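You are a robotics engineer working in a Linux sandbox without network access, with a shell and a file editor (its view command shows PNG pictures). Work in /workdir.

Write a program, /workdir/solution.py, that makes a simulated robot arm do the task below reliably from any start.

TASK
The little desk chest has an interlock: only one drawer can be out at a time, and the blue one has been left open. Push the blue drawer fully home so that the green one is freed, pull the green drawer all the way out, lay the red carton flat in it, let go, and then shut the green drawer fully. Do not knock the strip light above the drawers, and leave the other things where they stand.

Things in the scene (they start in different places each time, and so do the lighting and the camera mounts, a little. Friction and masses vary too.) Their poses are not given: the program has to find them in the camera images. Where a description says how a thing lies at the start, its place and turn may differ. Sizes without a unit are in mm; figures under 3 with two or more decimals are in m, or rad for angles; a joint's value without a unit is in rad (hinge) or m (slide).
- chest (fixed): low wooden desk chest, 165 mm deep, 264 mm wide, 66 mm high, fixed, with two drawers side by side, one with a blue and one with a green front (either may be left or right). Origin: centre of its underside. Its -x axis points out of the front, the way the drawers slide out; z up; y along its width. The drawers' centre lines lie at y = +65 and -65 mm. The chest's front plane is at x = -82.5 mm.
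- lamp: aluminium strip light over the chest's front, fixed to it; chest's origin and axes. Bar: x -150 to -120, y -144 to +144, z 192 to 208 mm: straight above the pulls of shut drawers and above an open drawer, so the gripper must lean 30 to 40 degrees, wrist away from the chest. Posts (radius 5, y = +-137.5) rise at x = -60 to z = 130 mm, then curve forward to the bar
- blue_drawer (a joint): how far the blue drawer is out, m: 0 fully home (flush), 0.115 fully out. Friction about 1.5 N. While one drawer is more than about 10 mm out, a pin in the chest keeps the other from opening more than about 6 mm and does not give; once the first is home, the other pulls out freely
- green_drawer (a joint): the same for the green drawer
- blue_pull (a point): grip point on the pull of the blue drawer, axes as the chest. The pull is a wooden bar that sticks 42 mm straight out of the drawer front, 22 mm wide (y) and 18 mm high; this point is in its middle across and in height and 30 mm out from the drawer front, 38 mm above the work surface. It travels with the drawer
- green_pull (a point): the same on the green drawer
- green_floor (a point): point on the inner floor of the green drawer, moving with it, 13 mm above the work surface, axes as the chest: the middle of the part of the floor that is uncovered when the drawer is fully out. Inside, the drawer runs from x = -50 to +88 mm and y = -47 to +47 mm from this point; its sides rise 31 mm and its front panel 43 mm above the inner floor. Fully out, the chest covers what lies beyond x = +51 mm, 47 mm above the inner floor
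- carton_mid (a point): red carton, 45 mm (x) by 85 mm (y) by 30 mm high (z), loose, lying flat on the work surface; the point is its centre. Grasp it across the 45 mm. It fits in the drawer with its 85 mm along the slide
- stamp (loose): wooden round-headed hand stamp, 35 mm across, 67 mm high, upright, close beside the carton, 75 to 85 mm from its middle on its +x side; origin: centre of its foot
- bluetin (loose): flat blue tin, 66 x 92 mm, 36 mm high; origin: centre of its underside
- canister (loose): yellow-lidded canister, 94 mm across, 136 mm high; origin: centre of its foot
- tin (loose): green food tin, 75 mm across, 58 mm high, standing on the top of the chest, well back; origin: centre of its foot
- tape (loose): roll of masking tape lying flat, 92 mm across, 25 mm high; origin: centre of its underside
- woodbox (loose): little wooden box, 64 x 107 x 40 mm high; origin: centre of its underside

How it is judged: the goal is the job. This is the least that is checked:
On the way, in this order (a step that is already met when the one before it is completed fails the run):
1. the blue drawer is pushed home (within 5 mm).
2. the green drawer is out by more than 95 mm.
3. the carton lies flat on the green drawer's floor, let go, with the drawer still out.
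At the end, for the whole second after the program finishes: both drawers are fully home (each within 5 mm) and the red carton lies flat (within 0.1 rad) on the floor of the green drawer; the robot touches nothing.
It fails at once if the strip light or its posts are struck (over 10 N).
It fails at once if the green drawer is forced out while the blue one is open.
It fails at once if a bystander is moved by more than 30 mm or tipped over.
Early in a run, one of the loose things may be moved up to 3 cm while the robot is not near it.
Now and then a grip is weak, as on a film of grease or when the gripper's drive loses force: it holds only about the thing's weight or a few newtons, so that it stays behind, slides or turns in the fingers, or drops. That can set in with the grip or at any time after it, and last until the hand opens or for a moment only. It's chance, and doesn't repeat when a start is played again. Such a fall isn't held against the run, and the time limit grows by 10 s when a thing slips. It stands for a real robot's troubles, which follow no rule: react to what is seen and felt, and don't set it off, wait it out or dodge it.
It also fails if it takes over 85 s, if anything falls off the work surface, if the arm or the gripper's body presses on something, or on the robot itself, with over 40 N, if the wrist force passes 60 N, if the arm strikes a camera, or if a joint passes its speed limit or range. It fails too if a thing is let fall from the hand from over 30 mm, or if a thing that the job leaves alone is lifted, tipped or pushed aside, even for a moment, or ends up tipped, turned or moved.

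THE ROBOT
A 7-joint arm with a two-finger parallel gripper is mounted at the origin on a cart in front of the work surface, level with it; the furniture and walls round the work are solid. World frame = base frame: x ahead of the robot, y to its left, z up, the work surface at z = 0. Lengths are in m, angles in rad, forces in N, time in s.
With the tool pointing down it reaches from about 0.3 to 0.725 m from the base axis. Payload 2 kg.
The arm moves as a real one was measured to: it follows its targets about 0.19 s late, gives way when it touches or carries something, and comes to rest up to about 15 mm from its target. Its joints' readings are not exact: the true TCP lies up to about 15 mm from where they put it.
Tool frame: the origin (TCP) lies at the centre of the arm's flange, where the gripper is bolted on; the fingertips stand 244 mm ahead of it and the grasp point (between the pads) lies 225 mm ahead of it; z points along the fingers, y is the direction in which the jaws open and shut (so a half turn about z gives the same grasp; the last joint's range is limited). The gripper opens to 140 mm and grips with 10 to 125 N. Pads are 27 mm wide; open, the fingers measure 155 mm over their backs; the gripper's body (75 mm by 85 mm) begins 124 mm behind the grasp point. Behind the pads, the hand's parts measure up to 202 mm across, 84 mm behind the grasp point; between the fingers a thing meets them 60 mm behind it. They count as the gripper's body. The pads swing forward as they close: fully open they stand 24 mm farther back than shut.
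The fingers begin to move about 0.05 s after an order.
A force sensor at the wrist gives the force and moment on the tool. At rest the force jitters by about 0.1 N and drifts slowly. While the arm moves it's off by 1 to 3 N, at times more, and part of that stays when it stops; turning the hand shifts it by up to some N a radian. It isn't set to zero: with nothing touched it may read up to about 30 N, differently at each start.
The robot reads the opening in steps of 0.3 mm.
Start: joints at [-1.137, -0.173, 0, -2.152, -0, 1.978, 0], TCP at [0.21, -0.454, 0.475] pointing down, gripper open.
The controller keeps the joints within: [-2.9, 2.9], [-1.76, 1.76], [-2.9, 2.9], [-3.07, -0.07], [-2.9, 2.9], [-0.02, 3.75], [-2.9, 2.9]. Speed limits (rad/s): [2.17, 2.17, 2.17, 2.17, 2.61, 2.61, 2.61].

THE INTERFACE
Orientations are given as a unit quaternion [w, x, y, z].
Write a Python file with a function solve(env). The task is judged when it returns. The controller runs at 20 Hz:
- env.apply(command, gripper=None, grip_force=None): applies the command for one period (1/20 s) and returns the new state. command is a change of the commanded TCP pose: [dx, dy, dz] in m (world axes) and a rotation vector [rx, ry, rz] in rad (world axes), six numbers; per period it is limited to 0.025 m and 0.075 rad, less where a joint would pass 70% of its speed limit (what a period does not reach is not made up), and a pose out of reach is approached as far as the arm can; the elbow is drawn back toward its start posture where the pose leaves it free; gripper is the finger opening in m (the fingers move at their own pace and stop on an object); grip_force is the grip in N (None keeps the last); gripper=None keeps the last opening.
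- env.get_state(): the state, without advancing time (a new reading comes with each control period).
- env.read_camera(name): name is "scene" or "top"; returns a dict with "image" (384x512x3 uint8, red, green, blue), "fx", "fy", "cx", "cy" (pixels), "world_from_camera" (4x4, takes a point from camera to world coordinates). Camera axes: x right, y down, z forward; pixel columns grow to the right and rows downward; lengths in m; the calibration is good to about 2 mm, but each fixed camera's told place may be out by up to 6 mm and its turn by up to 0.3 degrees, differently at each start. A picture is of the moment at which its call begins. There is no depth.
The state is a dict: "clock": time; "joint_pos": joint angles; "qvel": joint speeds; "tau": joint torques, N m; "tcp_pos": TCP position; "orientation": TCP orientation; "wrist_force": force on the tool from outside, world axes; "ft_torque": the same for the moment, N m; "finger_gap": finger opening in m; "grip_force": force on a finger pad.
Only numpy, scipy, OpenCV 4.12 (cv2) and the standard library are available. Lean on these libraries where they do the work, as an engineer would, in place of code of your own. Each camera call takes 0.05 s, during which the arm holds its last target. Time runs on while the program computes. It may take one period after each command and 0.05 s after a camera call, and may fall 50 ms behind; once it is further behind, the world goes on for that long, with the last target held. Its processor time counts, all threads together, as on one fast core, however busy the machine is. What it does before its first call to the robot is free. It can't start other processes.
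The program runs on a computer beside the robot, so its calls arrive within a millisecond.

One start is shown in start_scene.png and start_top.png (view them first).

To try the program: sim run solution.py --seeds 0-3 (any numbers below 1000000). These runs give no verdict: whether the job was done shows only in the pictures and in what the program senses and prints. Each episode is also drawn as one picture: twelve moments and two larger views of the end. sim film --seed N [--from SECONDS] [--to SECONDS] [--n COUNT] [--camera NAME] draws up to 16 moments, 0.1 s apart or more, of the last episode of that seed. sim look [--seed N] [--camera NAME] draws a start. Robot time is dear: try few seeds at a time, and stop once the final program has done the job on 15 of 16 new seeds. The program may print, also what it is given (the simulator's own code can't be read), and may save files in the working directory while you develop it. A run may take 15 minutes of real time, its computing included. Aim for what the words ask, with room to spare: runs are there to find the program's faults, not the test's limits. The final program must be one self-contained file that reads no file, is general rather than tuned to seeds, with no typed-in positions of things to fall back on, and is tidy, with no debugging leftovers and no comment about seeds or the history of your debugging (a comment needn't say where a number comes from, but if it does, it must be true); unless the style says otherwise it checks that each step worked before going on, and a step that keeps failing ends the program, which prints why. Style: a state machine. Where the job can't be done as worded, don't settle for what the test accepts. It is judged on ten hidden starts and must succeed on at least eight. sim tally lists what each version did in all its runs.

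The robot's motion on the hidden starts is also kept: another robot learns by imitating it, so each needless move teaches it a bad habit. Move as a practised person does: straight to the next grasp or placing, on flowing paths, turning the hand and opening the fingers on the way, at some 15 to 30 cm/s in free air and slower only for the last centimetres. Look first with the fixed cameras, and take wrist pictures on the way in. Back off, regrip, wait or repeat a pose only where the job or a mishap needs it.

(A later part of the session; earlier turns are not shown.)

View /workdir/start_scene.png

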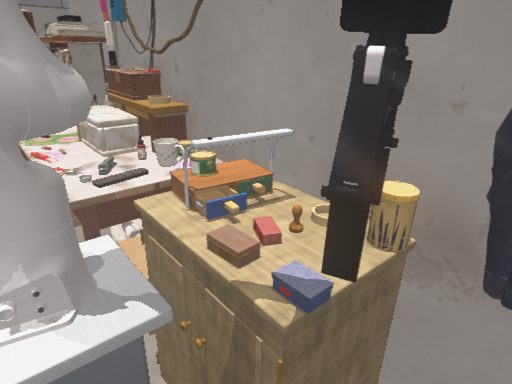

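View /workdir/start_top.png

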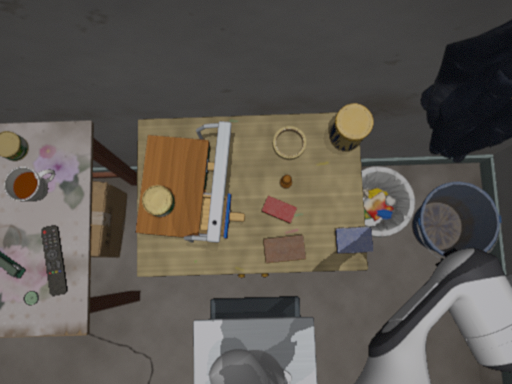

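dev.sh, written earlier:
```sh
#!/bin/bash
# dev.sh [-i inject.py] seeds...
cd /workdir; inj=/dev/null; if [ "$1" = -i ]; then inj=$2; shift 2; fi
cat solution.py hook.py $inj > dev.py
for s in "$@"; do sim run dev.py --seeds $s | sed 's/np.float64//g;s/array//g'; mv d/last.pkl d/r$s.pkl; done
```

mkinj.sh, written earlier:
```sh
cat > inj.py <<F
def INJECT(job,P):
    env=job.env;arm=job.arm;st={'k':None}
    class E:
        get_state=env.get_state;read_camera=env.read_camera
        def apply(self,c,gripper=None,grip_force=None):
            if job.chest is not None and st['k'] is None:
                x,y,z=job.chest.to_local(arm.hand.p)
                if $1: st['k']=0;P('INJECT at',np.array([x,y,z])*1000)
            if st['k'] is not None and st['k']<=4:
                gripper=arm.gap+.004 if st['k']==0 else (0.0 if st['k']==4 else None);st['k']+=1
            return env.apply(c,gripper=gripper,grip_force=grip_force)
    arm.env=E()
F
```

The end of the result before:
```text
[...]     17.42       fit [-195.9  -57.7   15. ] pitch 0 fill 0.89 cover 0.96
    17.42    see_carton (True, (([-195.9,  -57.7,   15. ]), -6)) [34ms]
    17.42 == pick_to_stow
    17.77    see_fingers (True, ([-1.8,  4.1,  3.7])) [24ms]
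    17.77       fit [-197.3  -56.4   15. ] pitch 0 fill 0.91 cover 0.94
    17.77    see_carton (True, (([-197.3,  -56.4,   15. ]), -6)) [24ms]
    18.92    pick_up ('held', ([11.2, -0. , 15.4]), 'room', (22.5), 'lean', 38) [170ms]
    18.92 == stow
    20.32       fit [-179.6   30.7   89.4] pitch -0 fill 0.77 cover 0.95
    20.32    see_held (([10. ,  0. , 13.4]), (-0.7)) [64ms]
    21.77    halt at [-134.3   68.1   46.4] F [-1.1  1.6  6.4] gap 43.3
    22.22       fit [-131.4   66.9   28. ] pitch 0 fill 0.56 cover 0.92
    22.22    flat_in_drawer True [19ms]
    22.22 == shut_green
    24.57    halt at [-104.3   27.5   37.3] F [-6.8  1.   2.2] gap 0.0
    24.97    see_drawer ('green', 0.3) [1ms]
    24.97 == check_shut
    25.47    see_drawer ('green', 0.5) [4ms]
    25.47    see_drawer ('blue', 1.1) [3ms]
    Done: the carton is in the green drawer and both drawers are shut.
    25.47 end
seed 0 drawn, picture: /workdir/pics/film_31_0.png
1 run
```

```bash
cd /workdir; bash mkinj.sh "0.018<arm.gap<.023 and x<-0.16 and z<.06"; sed -i "s/st\['k'\]<=4/st['k']<=7/; s/st\['k'\]==4/st['k']==7/" inj.py; ./dev.sh -i inj.py 8 | sed -n '1,2p;/INJECT\|EXC/,$p' | grep -v fit;  bash mkinj.sh "job.held is not None and y>-0.02 and z>.09"; ./dev.sh -i inj.py 11 | sed -n '1,2p;/INJECT\|EXC/,$p' | grep -v fit; sim tally | tail -6
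```

```bash
cd /workdir; sed -n '/^# -* the arm/,$p' solution.py | head -420
```

```bash
cd /workdir; sed -n '/^# -* the arm/,$p' solution.py | tail -n +421; wc solution.py; awk 'length>115' solution.py
```

```text
seed 8: ran (20.83 s, 0.13 s of it while the program computed)
  peaks (forces smoothed over 0.04 s; joint_speed as a share of its limit): {'wrist_N': 7.45, 'joint_speed': 0.48}
     6.63 INJECT at [-165.8  -65.5   48.3]
     7.08    halt at [-221.8  -63.5   49.3] F [ 0.8 -0.8  0.2] gap 14.2
     7.08    halt at [-221.8  -63.5   49.3] F [ 0.8 -0.8  0.2] gap 14.2
     7.63    see_drawer ('green', 58.4) [2ms]
    open_green: the green drawer did not come all the way out
     7.63 == open_green
     8.93    halt at [-175.4  -65.7   51.6] F [-1.5  1.6  3.4] gap 20.2
    10.03    halt at [-230.3  -64.7   51.5] F [ 3.6 -1.4 -0.7] gap 20.2
    10.03    halt at [-230.3  -64.7   51.5] F [ 3.6 -1.4 -0.7] gap 20.2
    10.58    see_drawer ('green', 114.2) [2ms]
    10.58    see_bystanders (([-302.2,  -31.5,    0. ]), ([-473., -101.,    0.])) [28ms]
    10.58    see_carton (True, (([-267.2,   32.8,   15. ]), -39)) [19ms]
    10.58 == pick_to_stow
    11.58    see_fingers (True, ([-2.2,  6. ,  4.1])) [19ms]
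    11.58    see_carton (True, (([-266.6,   33.2,   15. ]), -40)) [19ms]
    12.73    pick_up ('held', ([12.1, -0. , 16.9]), 'room', (14.0), 'lean', 38) [149ms]
    12.73 == stow
    14.43    see_held (([11.9,  0. , 15.2]), (0.7)) [39ms]
    15.83    halt at [-135.1  -63.4   48. ] F [-1.2  0.8  4.5] gap 43.3
    16.28    flat_in_drawer True [13ms]
    16.28 == shut_green
    18.63    halt at [-104.1  -34.6   38.5] F [-6.1  0.1  1.2] gap -0.0
    19.03    see_drawer ('green', 0.0) [0ms]
    19.03 == check_shut
    19.53    see_drawer ('green', 0.0) [0ms]
    19.53    see_drawer ('blue', 0.0) [3ms]
    Done: the carton is in the green drawer and both drawers are shut.
    19.53 end
seed 8 drawn, picture: /workdir/pics/film_32_8.png
1 run
seed 11: ran (26.11 s, 0.31 s of it while the program computed)
  peaks (forces smoothed over 0.04 s; joint_speed as a share of its limit): {'wrist_N': 13.05, 'joint_speed': 0.39}
     7.89 INJECT at [-203.6  -17.4  103. ]
    park: the carton slipped out of the fingers
     8.19 == recover_carton
     8.34    see_drawer ('green', 0.7) [0ms]
     8.34    see_bystanders (([-235.9, -175.1,    0. ]), ([-443., -212.,    0.])) [28ms]
     8.34 == pick_to_park
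     9.01    see_fingers (True, ([-7.3,  7.7,  3.8])) [16ms]
     9.01    see_carton (True, (([-191.3,   18.7,   15. ]), -11)) [24ms]
    10.16    pick_up ('held', ([11.3, -0. , 16.6]), 'room', (39.3), 'lean', 38) [137ms]
    10.16 == park
    12.06    halt at [-181.2   64.9   34.6] F [-1.4  4.8  9. ] gap 43.3
    12.46    see_carton (True, (([-182.1,   63.5,   15. ]), -1)) [43ms]
    12.46 == open_green
    14.16    halt at [-117.6  -65.1   49.7] F [-0.9  1.7  3.1] gap 20.2
    15.81    halt at [-233.6  -63.4   49.3] F [ 5.3 -1.8 -0.7] gap 20.2
    15.81    halt at [-233.6  -63.4   49.3] F [ 5.3 -1.8 -0.7] gap 20.2
    16.36    see_drawer ('green', 114.5) [2ms]
    16.36    see_bystanders (([-235.8, -174.8,    0. ]), ([-446., -215.,    0.])) [28ms]
    16.36    see_carton (True, (([-182.4,   63.3,   15. ]), -1)) [19ms]
    16.36 == pick_to_stow
    17.16    see_fingers (True, ([-3.7,  6.5,  6. ])) [20ms]
    17.16    see_carton (True, (([-181.8,   63.6,   15. ]), -1)) [19ms]
    18.31    pick_up ('held', ([10.7,  0. , 16.6]), 'room', (26.0), 'lean', 38) [162ms]
    18.31 == stow
    19.76    see_held (([10.4,  0. , 15.7]), (1.3)) [27ms]
    21.16    halt at [-135.7  -65.6   47.8] F [-0.3  2.4  4.6] gap 43.3
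    21.61    flat_in_drawer True [21ms]
    21.61 == shut_green
    23.91    halt at [-106.5  -34.4   38.3] F [-6.3  1.2  2.7] gap 0.0
    24.31    see_drawer ('green', 0.9) [1ms]
    24.31 == check_shut
    24.81    see_drawer ('green', 0.2) [0ms]
    24.81    see_drawer ('blue', 1.0) [4ms]
    Done: the carton is in the green drawer and both drawers are shut.
    24.81 end
seed 11 drawn, picture: /workdir/pics/film_33_11.png
1 run
version 15, dev.py: 1 runs, on seeds 3; peak wrist force 10 N, highest fall 21 mm, largest shift of a thing to be left alone 0 mm
version 16, dev.py: 1 runs, on seeds 3; peak wrist force 10 N, highest fall 21 mm, largest shift of a thing to be left alone 0 mm
version 17, dev.py: 1 runs, on seeds 0; peak wrist force 12 N, highest fall 8 mm, largest shift of a thing to be left alone 0 mm
version 18, dev.py: 1 runs, on seeds 8; peak wrist force 8 N, highest fall 0 mm, largest shift of a thing to be left alone 0 mm
version 19, dev.py: 1 runs, on seeds 11; peak wrist force 13 N, highest fall 46 mm, largest shift of a thing to be left alone 0 mm
The program as it stands hasn't run.
```

```text
# ---------------------------------------------------------------- the arm

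def jacobian(joints):
    """From joint speeds to the grasp point's linear and angular velocity."""
    point, axes, origins, shafts = np.zeros(3), np.eye(3), [], []
    for (across, along, twist), angle in zip(LINKS, joints):
        point = point + across * axes[:, 0]
        axes = axes @ cv2.Rodrigues(np.radians([twist, 0.0, 0.0]))[0] @ cv2.Rodrigues(angle * UP)[0]
        point = point + along * axes[:, 2]
        origins.append(point)
        shafts.append(axes[:, 2])
    return np.hstack([np.cross(shafts, point + GRASP_DEPTH * axes[:, 2] - origins), shafts]).T


def difference(a, b):
    """The shift and the rotation vector that take frame b to frame a."""
    return np.r_[a.p - b.p, Rotation.from_matrix(a.R @ b.R.T).as_rotvec()]


class Setback(Exception):
    """A step did not work. `resume` names the state to go on from; None repeats the step."""

    def __init__(self, why, resume=None):
        super().__init__(why)
        self.resume = resume


class Bump(Setback):
    """The hand met something where nothing was expected."""


class Arm:
    """Moves the grasp point through poses (x, y, z, yaw, lean) on smoothly blended paths.

    A goal point runs along straight legs and is averaged over a sliding window, which rounds the
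    corners and ramps the speed. The commands lead this path by what each joint would lag behind
    it, and feedback on the measured position takes out the rest.
    """

    PERIOD = 0.05
    WINDOW = np.hanning(13)[1:-1] / np.hanning(13).sum()
    DELAY = len(WINDOW) // 2 + 3    # periods by which the hand follows the goal point
    # Lead of each joint: per unit of speed, per unit of acceleration, and against dry friction.
    LEAD = np.array([[0.150, 0.185, 0.095, 0.183, 0.120, 0.160, 0.150],
                     [0.008, 0.017, 0.015, 0.012, 0.002, 0.007, 0.005],
                     [0.002, 0.003, 0.005, 0.004, 0.021, 0.014, 0.015]])
    GAINS = np.array([0.55, 1.0, 0.035])    # proportional, integral, derivative
    TURN_RATE = 0.9
    BUMP_FORCE = 16.0

    def __init__(self, env):
        self.env = env
        self.state = env.get_state()
        self.fixes = {}                 # per camera, from the registration
        self.views = []
        self.offset = np.zeros(3)       # true place of the fingers minus the read one
        self.error, self.error_sum, self.error_clock = np.zeros(3), np.zeros(3), -1.0
        self.servo = np.eye(3)          # directions in which feedback may act
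        self.watch = None               # called every period
        self.forces = deque([self.state["wrist_force"]], maxlen=6)
        self.zero = self.state["wrist_force"]
        self.orders = deque()           # (period, opening) still to be sent to the fingers
        self.count = 0
        hand = self.read_hand()
        self.sent = hand.at(-GRASP_DEPTH * UP)
        self.goal = np.r_[hand.p, np.arctan2(-hand.R[0, 1], hand.R[1, 1]), 0.0]
        self.trail = deque([self.goal] * len(self.WINDOW), maxlen=len(self.WINDOW))
        self.targets = deque([self.goal] * 4, maxlen=4)

    def read_hand(self):
        rotation = Rotation.from_quat(self.state["orientation"], scalar_first=True).as_matrix()
        return Frame(self.state["tcp_pos"] + GRASP_DEPTH * rotation[:, 2], rotation)

    @property
    def hand(self):
        read = self.read_hand()
        return Frame(read.p + self.offset, read.R)

    @property
    def gap(self):
        return self.state["finger_gap"]

    @property
    def force(self):
        return np.mean(list(self.forces)[-2:], 0) - self.zero

    def tare(self):
        self.zero = np.mean(self.forces, 0)

    def advance(self):
        self.count += 1
        self.trail.append(self.goal - np.r_[self.offset, 0, 0])
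        self.targets.append(self.WINDOW @ np.array(self.trail))

    def tick(self):
        """One control period."""
        self.advance()
        due, before, target, after = (hand_frame(pose) for pose in self.targets)
        error = self.servo @ (due.p - self.read_hand().p)
        error_rate = (error - self.error) / max(self.state["clock"] - self.error_clock, self.PERIOD)
        self.error, self.error_clock = error, self.state["clock"]
        self.error_sum = np.clip(self.error_sum + error * self.PERIOD, -0.015, 0.015)
        feedback = self.GAINS @ [error, self.error_sum, error_rate]

        to_hand = jacobian(self.state["joint_pos"])
        steps = np.array([difference(target, before), difference(after, target)])
        early, late = steps @ np.linalg.pinv(to_hand, 0.02).T / self.PERIOD
        speed = (early + late) / 2
        lead = to_hand @ np.sum(self.LEAD * [speed, (late - early) / self.PERIOD, np.tanh(speed / 0.03)], 0)

        wanted = Frame(target.p + lead[:3] + feedback, cv2.Rodrigues(lead[3:])[0] @ target.R)
        command = difference(wanted.at(-GRASP_DEPTH * UP), self.sent)
        command /= max(1, np.linalg.norm(command[:3]) / 0.022, np.linalg.norm(command[3:]) / 0.07)
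        self.sent = Frame(self.sent.p + command[:3], cv2.Rodrigues(command[3:])[0] @ self.sent.R)
        opening = self.orders.popleft()[1] if self.orders and self.orders[0][0] <= self.count else None
        self.state = self.env.apply(command, gripper=opening, grip_force=GRIP_FORCE)
        self.forces.append(self.state["wrist_force"])
        if self.watch:
            self.watch()

    def brake(self):
        """Drop the part of the path that has not been commanded yet."""
        self.goal = self.targets[-1] + np.r_[self.offset, 0, 0]
        self.trail.extend([self.targets[-1]] * self.trail.maxlen)
        self.orders.clear()

    def halt(self):
        """In contact: stay where the hand is and stop pressing."""
        self.targets.extend([np.r_[self.read_hand().p, self.targets[0][3:]]] * self.targets.maxlen)
        self.error, self.error_sum = np.zeros(3), np.zeros(3)
        self.brake()

    def step(self, until=None):
        """One guarded period; halts and returns True once `until` holds."""
        self.tick()
        if until and until():
            self.halt()
            return True
        if np.linalg.norm(self.force) > self.BUMP_FORCE:
            self.halt()
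            raise Bump("the hand ran into something")
        return False

    def snap(self, name):
        self.state = self.env.get_state()
        return View(self.env.read_camera(name), self.fixes[name], self.read_hand(), self.gap)

    def look(self):
        self.views = [self.snap(name) for name in CAMERAS]
        self.state = self.env.get_state()

    def go(self, pose, speed, opening=None, look=False, until=None):
        """Run the goal point to `pose`. The hand is still on its way when this returns, so that
        legs flow into each other. The fingers start for `opening` as the hand enters this leg;
        `look` takes both pictures toward its end. Returns whether `until` stopped the move.
        """
        start = self.goal
        leg = np.r_[pose[:3] - start[:3], wrap(pose[3:] - start[3:])]
        wrist = np.subtract(*(hand_frame(end).to_world(-GRASP_DEPTH * UP) for end in (pose, start)))
        seconds = max(np.linalg.norm([leg[:3], wrist], axis=1).max() / speed, np.linalg.norm(leg[3:]) / self.TURN_RATE)
        count = max(round(seconds / self.PERIOD), 4 if look else 1)
        if opening is not None:
            self.orders.append((self.count + self.DELAY, opening))
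        shots = dict(zip((count - 3, count - 1), CAMERAS)) if look else {}
        views = []
        for k in range(1, count + 1):
            self.goal = start + leg * k / count
            if k in shots:
                views.append(self.snap(shots[k]))
                self.state = self.env.get_state()
                self.advance()
            elif self.step(until):
                return True
        self.views = views or self.views
        return False

    def settle(self, tolerance, axes=(1, 1, 1), until=None, patience=1.5):
        """Wait until the hand is that near its goal. Returns whether `until` stopped it."""
        for _ in range(round(patience / self.PERIOD)):
            if np.linalg.norm((self.goal[:3] - self.hand.p) * axes) < tolerance:
                break
            if self.step(until):
                return True
        return False

    def resisted(self, direction, force):
        """A stop condition: something resists a move in `direction` with that force."""
        return lambda: -self.force @ direction > force

    def stalled(self, direction):
        """A stop condition: the hand presses in `direction` and has fallen behind its path."""
        return lambda: -self.force @ direction > (3.5 if self.error @ direction > 0.006 else 8.0)

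    def grip(self):
        """Close the fingers until they stop; returns the gap."""
        self.orders = deque([(0, 0.0)])
        for k in range(30):
            before = self.gap
            self.tick()
            if k >= 2 and before - self.gap < 0.0007:
                break
        return self.gap

    def release(self, opening):
        """Open the fingers; returns as soon as they have let go."""
        self.orders = deque([(0, opening)])
        free = min(self.gap + 0.002, opening - 0.002)
        for _ in range(30):
            self.tick()
            if self.gap > free:
                break


# ---------------------------------------------------------------- the job

LEAN = np.radians(38)
FAST, BRISK, NEAR, SLOW = 0.25, 0.16, 0.10, 0.05
GRIP_FORCE = 35.0
CLEAR_Z = 0.105         # grasp point height at which the fingers pass over the stamp
CARRY_Z = 0.112         # the same with the carton in them
CARTON_GRASP_Z = 0.032  # grasp point height on the carton lying on the work surface
PULL_GRASP = (0.033, 0.049)     # grasp point: out from the drawer's front, and height
PULL_OPENING, PULL_RELEASE = 0.046, 0.035
PARK_X = FRONT - PULL[0] - CARTON[0] / 2 - 0.011
ATTEMPTS = 4

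Grasp = namedtuple("Grasp", "pose opening room")


class Job:
    """The state machine: each state does one step, checks it and names the next state."""

    def __init__(self, env):
        self.env, self.arm = env, Arm(env)
        self.chest = self.carton = self.stamp = self.canister = None
        self.side, self.out = {}, {}    # per drawer: its centre line, and how far it is out
        self.held = None                # the carton in the hand's frame
        self.pull_line = None           # read place of the hand on the green pull: the drawer's centre line
        self.fingers_seen = self.stowed = self.hidden_before = False

    def run(self):
        state, setbacks = "survey", Counter()
        while state != "done":
            try:
                state = getattr(self, state)()
            except Setback as setback:
                print(f"{state}: {setback}")
                self.arm.watch, self.arm.servo = None, np.eye(3)
                self.arm.brake()
                if isinstance(setback, Bump):
                    self.back_off()
                setbacks[state] += 1
                if setbacks[state] >= ATTEMPTS:
                    print(f"Giving up: {state} failed {ATTEMPTS} times, last because {setback}.")
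                    return
                state = setback.resume or state
        print("Done: the carton is in the green drawer and both drawers are shut.")

    # ---- what is where

    def pose(self, x, y, z, lean=LEAN):
        """A hand pose in the chest's frame, wrist away from the chest."""
        return np.r_[self.chest.to_world([x, y, z]), self.chest.yaw, lean]

    def bystanders(self):
        found = [cylinder(self.canister, CANISTER_RADIUS, CANISTER_HEIGHT)]
        if self.stamp is not None:
            found += [cylinder(self.stamp, STAMP_RADIUS, 0.02),
                      cylinder(self.stamp, STAMP_HEAD_RADIUS, STAMP_HEIGHT, STAMP_HEAD_RADIUS)]
        return found

    def drawer(self, colour, out):
        """The floor, sides, front and pull of a drawer; the space under them counts as solid."""
        y, length = self.side[colour], out + 0.01
        parts = [((length, PANEL[1], FLOOR_Z), (length / 2, 0)), ((0.014, PANEL[1], PANEL_TOP), (0.007, 0)),
                 ((length, 0.008, SIDE_TOP), (length / 2, 0.051)), ((length, 0.008, SIDE_TOP), (length / 2, -0.051)),
                 ((PULL[0], PULL[1], PULL_Z + PULL[2] / 2), (-PULL[0] / 2, 0))]
        return [box(self.chest.at([FRONT - out + dx, y + dy, 0]), np.multiply(size, (1, 1, 2)))
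                for size, (dx, dy) in parts]

    def lamp(self):
        """The lamp's bar, with a margin of 10 mm round it."""
        return [box(self.chest.at(LAMP_AT), LAMP + 0.02)]

    def see_fingers(self):
        offset = find_fingers(self.arm.views, self.arm.offset, 0.009 if self.fingers_seen else 0.028)
        if offset is not None:
            self.arm.offset, self.fingers_seen = offset, True

    def see_drawer(self, colour):
        """Measure how far a drawer is out, unless its front is mostly hidden."""
        out, fill = find_drawer(self.arm.views, self.chest, self.side[colour],
                                {"blue": is_blue, "green": is_green}[colour])
        if fill > 0.28:
            self.out[colour] = float(np.clip(out, 0, TRAVEL))
        return self.out[colour]

    def see_carton(self, span):
        """Follow the carton on the work surface, in case it has been moved."""
        fit = fit_shape(self.arm.views, is_red, CARTON_SHAPE, self.carton, [span, span, 0, 12 * span, 0, 0])
        if fit.fill > 0.4:
            self.carton = fit.frame
        return fit.fill > 0.4

    def see_bystanders(self):
        """Follow the stamp and the canister, in case one has been moved; keep what is hidden."""
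        if self.stamp is not None:
            foot = find_stamp(self.arm.views, [self.stamp], 0.036)
            self.stamp = self.stamp if foot is None else foot
        foot = find_canister(self.arm.views[1], self.chest)
        if np.linalg.norm(foot - self.canister) < 0.036:
            self.canister = foot

    def see_held(self):
        """Measure how the carton sits in the fingers."""
        views = self.arm.views
        hand = Frame(views[0].hand.p + self.arm.offset, views[0].hand.R)
        carried = [view.moved(hand @ Frame(view.hand.p + self.arm.offset, view.hand.R).inverse())
                   for view in views]
        fit = fit_shape(carried, is_red, CARTON_SHAPE, hand @ self.held, [0.018, 0.008, 0.018, 0, 0.45, 0])
        if fit.cover < 0.9:
            fit = fit_shape(carried, is_red, CARTON_SHAPE, hand @ self.held, [0.045, 0.008, 0.04, 0, 1.5, 0], 2)
        if fit.fill > 0.4:
            self.held = hand.inverse() @ fit.frame
            self.held.p[1] = 0.0    # the jaws centre it

    def carton_lies_flat(self):
        return self.carton.p[2] < CARTON[2] / 2 + 0.001

    def carton_on_its_side(self):
        return abs(self.carton.R[2, 1]) > 0.7

    def carton_width(self):
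        return CARTON[2] if self.carton_on_its_side() else CARTON[1]

    def flat_in_drawer(self):
        """Whether the red in the pictures is that of a carton lying on the green drawer's floor."""
        middle = self.chest.at([FLOOR_X + TRAVEL - self.out["green"] + 0.015, self.side["green"],
                                FLOOR_Z + CARTON[2] / 2])
        fit = fit_shape(self.arm.views, is_red, CARTON_SHAPE, middle, [0.026, 0.026, 0, 0.5, 0, 0], against=0)
        return fit.fill > 0.08 and fit.cover > 0.88

    # ---- planning

    def plan_grasp(self, green_out, leans, shifts):
        """A grasp across the carton's width that keeps clear of everything round it."""
        yaw = self.chest.yaw + wrap(self.carton.yaw - self.chest.yaw, np.pi)
        middle = Frame.upright([*self.carton.p[:2], max(CARTON_GRASP_Z, self.carton.p[2] + 0.005)], yaw)
        obstacles = (self.bystanders() + self.drawer("green", green_out) + self.drawer("blue", 0.0)
                     + self.lamp() + [box(self.chest, CHEST * (1, 1, 2))])

        def room(option):
            points = hand_points(*option)
            return min(clearance(points, obstacles), clearance(points + 0.05 * UP, self.lamp()))

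        options = [(np.r_[middle.to_world([shift, 0, 0]), yaw, np.radians(lean)], opening)
                   for lean in leans for shift in shifts for opening in self.carton_width() + np.array([0.023, 0.015])]
        (pose, opening), room = roomiest(options, room, 0.009)
        return Grasp(pose, opening, room)

    def stowing_grasp(self, green_out):
        """A grasp with which the carton can go straight into the drawer, under the lamp."""
        return self.plan_grasp(green_out, (38, 35, 32), (0, 0.008, -0.008))

    def pull_pose(self, x, y, z, opening):
        """The hand on a pull; more upright where the lamp allows it and something stands close behind."""
        return roomiest([self.pose(x, y, z, lean) for lean in (LEAN, np.radians(30), np.radians(22))],
                        lambda pose: clearance(hand_points(pose, opening), self.bystanders() + self.lamp()),
                        0.007)[0]

    def carton_in_the_way(self):
        """Whether the green drawer, or the hand pulling it, would meet or hem in the carton."""
        grid = np.mgrid[-0.5:0.5:18j, -0.5:0.5:10j, 0:0:1j].reshape(3, -1).T
        pulling = self.pose(FRONT - TRAVEL - PULL_GRASP[0], self.side["green"], PULL_GRASP[1])
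        return (clearance(self.carton.to_world(grid * CARTON), self.drawer("green", TRAVEL)) < 0.007
                or clearance(hand_points(pulling, PULL_RELEASE), [box(self.carton, CARTON)]) < 0.005
                or self.stowing_grasp(TRAVEL).room < 0.004)

    def hand_pose_for(self, centre, lean):
        """The hand pose that puts the held carton, along the slide, over `centre` (chest frame)
        with its lowest edge at that height; and the carton's remaining tilt.
        """
        pose = self.pose(0, 0, 0, lean)
        carton = hand_frame(pose) @ self.held
        lowest = carton.to_world(corners(CARTON))[:, 2].min()
        pose[:3] += self.chest.to_world(centre) - (*carton.p[:2], lowest)
        return pose, np.arcsin(carton.R[2, 0])

    # ---- moves that several states share

    def back_off(self):
        arm = self.arm
        away = arm.force / np.linalg.norm(arm.force)
        arm.goal = arm.goal + np.r_[0.015 * (away - arm.hand.R[:, 2]), 0, 0]
        for _ in range(14):
            arm.tick()
        arm.tare()

    def rise(self, height, look=False):
        """Go up to `height`, and back far enough to pass the lamp."""
        arm = self.arm
        x, y, z = self.chest.to_local(arm.goal[:3])
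        if z < height - 0.01 or look:
            arm.go(np.r_[self.chest.to_world([min(x, -0.16), y, max(z, height)]), arm.goal[3:]], BRISK, look=look)

    def watch_grip(self):
        if self.arm.gap < self.carton_width() - 0.008:
            self.held = None
            raise Setback("the carton slipped out of the fingers", "recover_carton")

    def push_home(self, colour):
        """Push a drawer's front with the shut fingertips, beside its pull, until it meets its stop."""
        arm, middle = self.arm, self.side[colour]
        nose = tip_reach(0) * np.sin(LEAN) + PAD_WIDTH / 2 * np.cos(LEAN)
        x = FRONT - self.out[colour] - nose - 0.012
        obstacles = self.bystanders() + ([] if self.stowed else [box(self.carton, CARTON)])
        y, _ = roomiest([middle - np.sign(middle) * 0.034, middle + np.sign(middle) * 0.034],
                        lambda y: clearance(hand_points(self.pose(x, y, 0.052), 0), obstacles), 0.012)
        first = not self.fingers_seen
        if first:
```

```text
            arm.go(self.pose(x - 0.03, y, 0.125), FAST, opening=0.0, look=True)
            self.see_fingers()
            if not self.fingers_seen:
                raise Setback("the fingers cannot be made out")
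        else:
            self.rise(0.09)
            arm.go(self.pose(min(x - 0.003, -0.16), y, 0.09), BRISK, opening=0.0)
        arm.go(self.pose(x, y, 0.052), BRISK, look=first)
        if first:
            self.see_fingers()
        arm.tare()
        inward = self.chest.R[:, 0]
        stopped = (arm.go(self.pose(FRONT - nose - 0.010, y, 0.038), 0.13, until=arm.resisted(inward, 10))
                   or arm.go(self.pose(FRONT - nose + 0.014, y, 0.038), SLOW, until=arm.stalled(inward))
                   or arm.settle(0, until=arm.stalled(inward)))
        self.out[colour] = max(FRONT - nose - self.chest.to_local(arm.hand.p)[0], 0.0)
        clear_of_pull = FRONT - self.out[colour] - PULL[0] - nose - 0.014
        arm.go(self.pose(clear_of_pull, y, 0.062), BRISK, look=True)
        if not stopped:
            raise Setback(f"the {colour} drawer's stop was not felt")

    def draw_out(self):
        """With the green pull in the fingers, pull until the drawer meets its stop or gets away."""
        arm, outward = self.arm, -self.chest.R[:, 0]
        arm.halt()
        self.pull_line = arm.read_hand().p
        x, y, z = self.chest.to_local(arm.hand.p)
        end = x + self.out["green"] - TRAVEL
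        lean = self.pull_pose(end, y, z, PULL_RELEASE)[4]

        def or_lost(condition):
            return lambda: condition() or arm.gap < PULL[1] - 0.006

        stop = or_lost(arm.stalled(outward))
        if not (arm.go(self.pose(min(x, end + 0.012), y, z, lean), 0.13, until=or_lost(arm.resisted(outward, 11)))
                or arm.go(self.pose(end - 0.010, y, z, lean), SLOW, until=stop)):
            arm.settle(0.004, axes=np.abs(outward), until=stop, patience=0.8)
        arm.halt()
        self.out["green"] += x - self.chest.to_local(arm.hand.p)[0]
        if arm.gap > PULL[1] - 0.006:
            self.pull_line = arm.read_hand().p
        for _ in range(2):      # lets the strain ease, so that the hand does not spring back
            arm.tick()

    def pick_up(self, plan):
        """Take hold of the carton with the grasp that `plan` gives."""
        arm, grasp = self.arm, plan()
        self.rise(CLEAR_Z)
        arm.go(np.r_[grasp.pose[:2], max(CLEAR_Z - 0.005, grasp.pose[2] + 0.05), grasp.pose[3:]], FAST,
               opening=grasp.opening)
        arm.go(grasp.pose + np.r_[0.045 * UP, 0, 0], NEAR, look=True)
        self.see_fingers()
        if self.carton_lies_flat() and not self.see_carton(0.036):
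            raise Setback("the carton is not where it was", "recover_carton")
        grasp = plan()
        if grasp.room < -0.003:
            raise Setback("there is no room for the fingers round the carton", "recover_carton")
        arm.go(grasp.pose + np.r_[0.028 * UP, 0, 0], NEAR, opening=grasp.opening)
        arm.settle(0.006, axes=(1, 1, 0))
        arm.tare()
        landed = arm.resisted(-UP, 6)
        if (arm.go(grasp.pose, 0.08, until=landed) or arm.settle(0.006, until=landed)) \
                and arm.hand.p[2] > grasp.pose[2] + 0.005:
            raise Bump("a finger landed on something beside the carton", "recover_carton")
        if abs(arm.grip() - self.carton_width()) > 0.005:
            arm.release(grasp.opening)
            raise Setback("the fingers did not close on the carton's width", "recover_carton")
        hand = arm.hand
        heading = Frame.upright(hand.p, grasp.pose[3])
        turn = np.eye(3) if heading.R[:, 0] @ self.carton.R[:, 0] > 0 else np.diag([-1.0, -1.0, 1.0])
        centred = heading.to_world(heading.to_local(self.carton.p) * (1, 0, 1))
        self.held = hand.inverse() @ Frame(centred, self.carton.R @ turn)

    def set_down(self, x, y, floor, lean, doubt):
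        """Lower the held carton onto a floor at that height, give or take `doubt`, and let go."""
        arm = self.arm
        pose, _ = self.hand_pose_for([x, y, floor], lean)
        arm.tare()
        landed = arm.resisted(-UP, 4)
        felt = (arm.go(pose + np.r_[0.8 * doubt * UP, 0, 0], NEAR, until=arm.resisted(-UP, 6))
                or arm.go(pose - np.r_[0.6 * doubt * UP, 0, 0], SLOW, until=landed)
                or arm.settle(0.002, axes=UP, until=landed, patience=0.8))
        if felt and arm.hand.p[2] > pose[2] + doubt:
            raise Bump("the carton caught on the way down")
        arm.watch = self.held = None
        arm.release(self.carton_width() + 0.014)

    # ---- states

    def survey(self):
        """Find everything with the fixed cameras, before moving."""
        shots = {name: self.env.read_camera(name) for name in CAMERAS}
        found = register(shots)
        if found is None:
            raise Setback("the chest cannot be found")
        self.chest, self.arm.fixes = found
        views = self.arm.views = [View(shots[name], self.arm.fixes[name]) for name in CAMERAS]
        blue = max((DRAWER_Y, -DRAWER_Y), key=lambda y: find_drawer(views, self.chest, y, is_blue)[1])
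        self.side, self.out = {"blue": blue, "green": -blue}, {"blue": None, "green": 0.0}
        if self.see_drawer("blue") is None:
            raise Setback("the blue drawer cannot be found")
        self.carton = find_carton(views[1], self.chest)
        if self.carton is None:
            raise Setback("the carton cannot be found")
        self.stamp = find_stamp(views, self.carton.to_world([[0, 0.08, 0], [0, -0.08, 0]]), 0.04)
        self.canister = find_canister(views[1], self.chest)
        return "shut_blue"

    def shut_blue(self):
        self.push_home("blue")
        if self.see_drawer("blue") > 0.004:
            raise Setback("the blue drawer is not home")
        self.see_bystanders()
        self.see_carton(0.036)
        return self.next_with_carton_loose()

    def next_with_carton_loose(self):
        if self.out["green"] > TRAVEL - 0.006:
            return "pick_to_stow" if self.stowing_grasp(TRAVEL).room > 0.002 else "pick_to_park"
        return "pick_to_park" if self.carton_in_the_way() else "open_green"

    def pick_to_park(self):
        self.pick_up(lambda: self.plan_grasp(self.out["green"], (38, 30, 22, 15), (0, 0.01, -0.01, -0.02, 0.02)))
        return "park"

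    def park(self):
        """Lay the carton in the place that the blue drawer has left free."""
        if self.held is None:
            return "recover_carton"
        arm, y = self.arm, self.side["blue"]
        if self.carton_on_its_side():
            y -= np.sign(y) * 0.028     # leaves room to tip it outward
        arm.watch = self.watch_grip
        tilt = self.hand_pose_for([0, 0, 0], arm.goal[4])[1]
        lean = np.clip(arm.goal[4] - tilt, np.radians(15), np.radians(40))

        def over(x, height):
            return self.hand_pose_for([x, y, height], lean)[0]

        height = STAMP_HEIGHT + 0.01
        x, _ = roomiest(PARK_X - np.array([0, 0.01, 0.02, 0.03]), lambda x: min(
            clearance(hand_points(over(x, z), CARTON[1]), self.lamp()) for z in (0, height / 2, height)), 0.008)
        self.rise(over(x, height)[2])
        arm.go(over(x - 0.006, height), FAST)
        arm.go(over(x, 0.05), BRISK)
        sure = self.carton_lies_flat() and abs(tilt) < 0.15
        self.set_down(x, y, 0.0, lean, 0.010 if sure else 0.022)
        if self.carton_on_its_side():
            return "tip_over"
        self.carton = self.chest.at([x, y, CARTON[2] / 2])
        arm.go(arm.goal + np.r_[0.045 * UP, 0, 0], BRISK, look=True)
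        if not self.see_carton(0.03):
            raise Setback("the carton is not where it was laid", "recover_carton")
        return "pick_to_stow" if self.out["green"] > TRAVEL - 0.006 else "open_green"

    def tip_over(self):
        """Push the parked carton's top edge outward, so that it falls from its narrow side flat."""
        arm, outward = self.arm, np.sign(self.side["blue"])
        x, y, _ = self.chest.to_local(arm.goal[:3])
        beside = y - outward * 0.031
        self.rise(0.085)
        arm.go(self.pose(x, beside, 0.085), NEAR, opening=0.0)
        arm.go(self.pose(x, beside, 0.059), NEAR)
        arm.settle(0.005)
        arm.go(self.pose(x, y + outward * 0.012, 0.059), NEAR)
        self.rise(CLEAR_Z)
        arm.settle(0.01)
        arm.look()
        self.carton = find_fallen_carton(arm.views, self.chest.at([x, y + outward * 0.03, 0])).frame
        if not self.carton_lies_flat():
            raise Setback("the carton did not tip onto its broad side", "recover_carton")
        return self.next_with_carton_loose()

    def open_green(self):
        """Grip the green pull, draw the drawer out to its stop and let go."""
        arm, y, (ahead, z) = self.arm, self.side["green"], PULL_GRASP
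        x = FRONT - self.out["green"] - ahead
        here = self.chest.to_local(arm.goal[:3])
        if here[0] < -0.2:
            self.rise(CLEAR_Z)
        grasp = self.pull_pose(x, y, z, PULL_OPENING)
        arm.go(self.pose(min(x - 0.02, -0.155), y, np.clip(here[2] + 0.008, 0.07, CLEAR_Z), grasp[4]), FAST,
               opening=PULL_OPENING)
        arm.go(grasp, NEAR)
        arm.settle(0.006)
        arm.tare()
        arm.servo = np.outer(self.chest.R[:, 0], self.chest.R[:, 0])
        try:
            gripped = abs(arm.grip() - PULL[1]) < 0.005
            if gripped:
                self.draw_out()
        finally:
            arm.release(PULL_RELEASE)
            arm.servo = np.eye(3)
        self.rise(CLEAR_Z, look=True)
        if self.see_drawer("green") < TRAVEL - 0.006:
            if not gripped:
                raise Setback("the fingers did not close on the green pull")
            if self.out["green"] < 0.015 and self.see_drawer("blue") > 0.004:
                raise Setback("the green drawer is still locked", "shut_blue")
            raise Setback("the green drawer did not come all the way out")
        if self.stowed:
            return "recover_carton"
        self.see_bystanders()
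        self.see_carton(0.036)
        return self.next_with_carton_loose()

    def pick_to_stow(self):
        self.pick_up(lambda: self.stowing_grasp(TRAVEL))
        return "stow"

    def stow(self):
        """Carry the carton under the lamp, lay it on the green drawer's floor and let go."""
        if self.held is None:
            return "recover_carton"
        arm = self.arm
        y = self.chest.to_local(self.pull_line + arm.offset)[1]
        x = FLOOR_X + TRAVEL - self.out["green"]
        arm.watch = self.watch_grip
        lean = np.clip(arm.goal[4], np.radians(32), LEAN)
        self.rise(CARRY_Z)
        arm.go(self.pose(x - 0.045, y, CARRY_Z, lean), FAST)
        arm.go(self.pose(x - 0.008, y, CARRY_Z - 0.008, lean), NEAR, look=True)
        self.see_held()
        tilt = self.hand_pose_for([x, y, 0], lean)[1]
        if abs(tilt) > 0.05:
            lean = np.clip(lean - tilt, np.radians(33), np.radians(40))
        above, tilt = self.hand_pose_for([x, y, CHEST[2] + 0.002], lean)
        if abs(tilt) > 0.15 or abs(self.chest.to_local(above[:3])[0] - x) > 0.016 \
                or clearance(hand_points(above, CARTON[1]), self.lamp()) < 0:
            raise Setback("the carton has shifted in the fingers", "park")
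        arm.go(above, NEAR)
        arm.settle(0.0045, axes=(1, 1, 0))
        self.set_down(x, y, FLOOR_Z, lean, 0.010)
        arm.go(self.pose(x - 0.035, y, 0.09), BRISK, look=True)
        if not self.flat_in_drawer():
            raise Setback("the carton does not lie flat in the drawer", "recover_carton")
        self.stowed = True
        return "shut_green"

    def shut_green(self):
        self.push_home("green")
        if self.see_drawer("green") > 0.02:
            raise Setback("the green drawer jammed", "open_green")
        return "check_shut"

    def check_shut(self):
        """With the hand at rest and clear of the chest, see that both drawers are home."""
        self.arm.settle(0.004)
        self.arm.look()
        if self.see_drawer("green") > 0.004:
            raise Setback("the green drawer is not home", "shut_green")
        if self.see_drawer("blue") > 0.004:
            self.push_home("blue")
            raise Setback("the blue drawer had come out again")
        return "done"

    def recover_carton(self):
        """After a mishap: see how the carton lies now, and go on from there."""
        arm, self.stowed = self.arm, False
        self.rise(CLEAR_Z)
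        x, y, z = self.chest.to_local(arm.goal[:3])
        near = self.chest.at([x, y, 0.035])
        if x > -0.27 and (abs(y - self.side["green"]) < 0.08 or self.hidden_before):
            arm.go(self.pose(-0.27, y, 0.12), FAST)     # out of the cameras' way
        arm.settle(0.006)
        arm.look()
        self.see_drawer("green")
        self.see_bystanders()
        self.hidden_before = True
        rough = fit_shape(arm.views, is_red, CARTON_SHAPE, near, [0.16, 0.16, 0.02, 1.7, 0, 0], 2).frame
        x, y, _ = self.chest.to_local(rough.p)
        if x > FRONT - self.out["green"] and abs(y - self.side["green"]) < PANEL[1] / 2 and self.flat_in_drawer():
            self.stowed = True
            return "shut_green"
        fit = find_fallen_carton(arm.views, self.chest.at([x, y, 0]))
        if fit.fill < 0.45:
            raise Setback("the carton cannot be seen")
        self.carton, self.hidden_before = fit.frame, False
        return self.next_with_carton_loose() if self.carton_lies_flat() else "pick_to_park"


def solve(env):
    Job(env).run()
 1240  6676 57445 solution.py
        seconds = max(np.linalg.norm([leg[:3], wrist], axis=1).max() / speed, np.linalg.norm(leg[3:]) / self.TURN_RATE)
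                 ((length, 0.008, SIDE_TOP), (length / 2, 0.051)), ((length, 0.008, SIDE_TOP), (length / 2, -0.051)),
                   for lean in leans for shift in shifts for opening in self.carton_width() + np.array([0.023, 0.015])]
```

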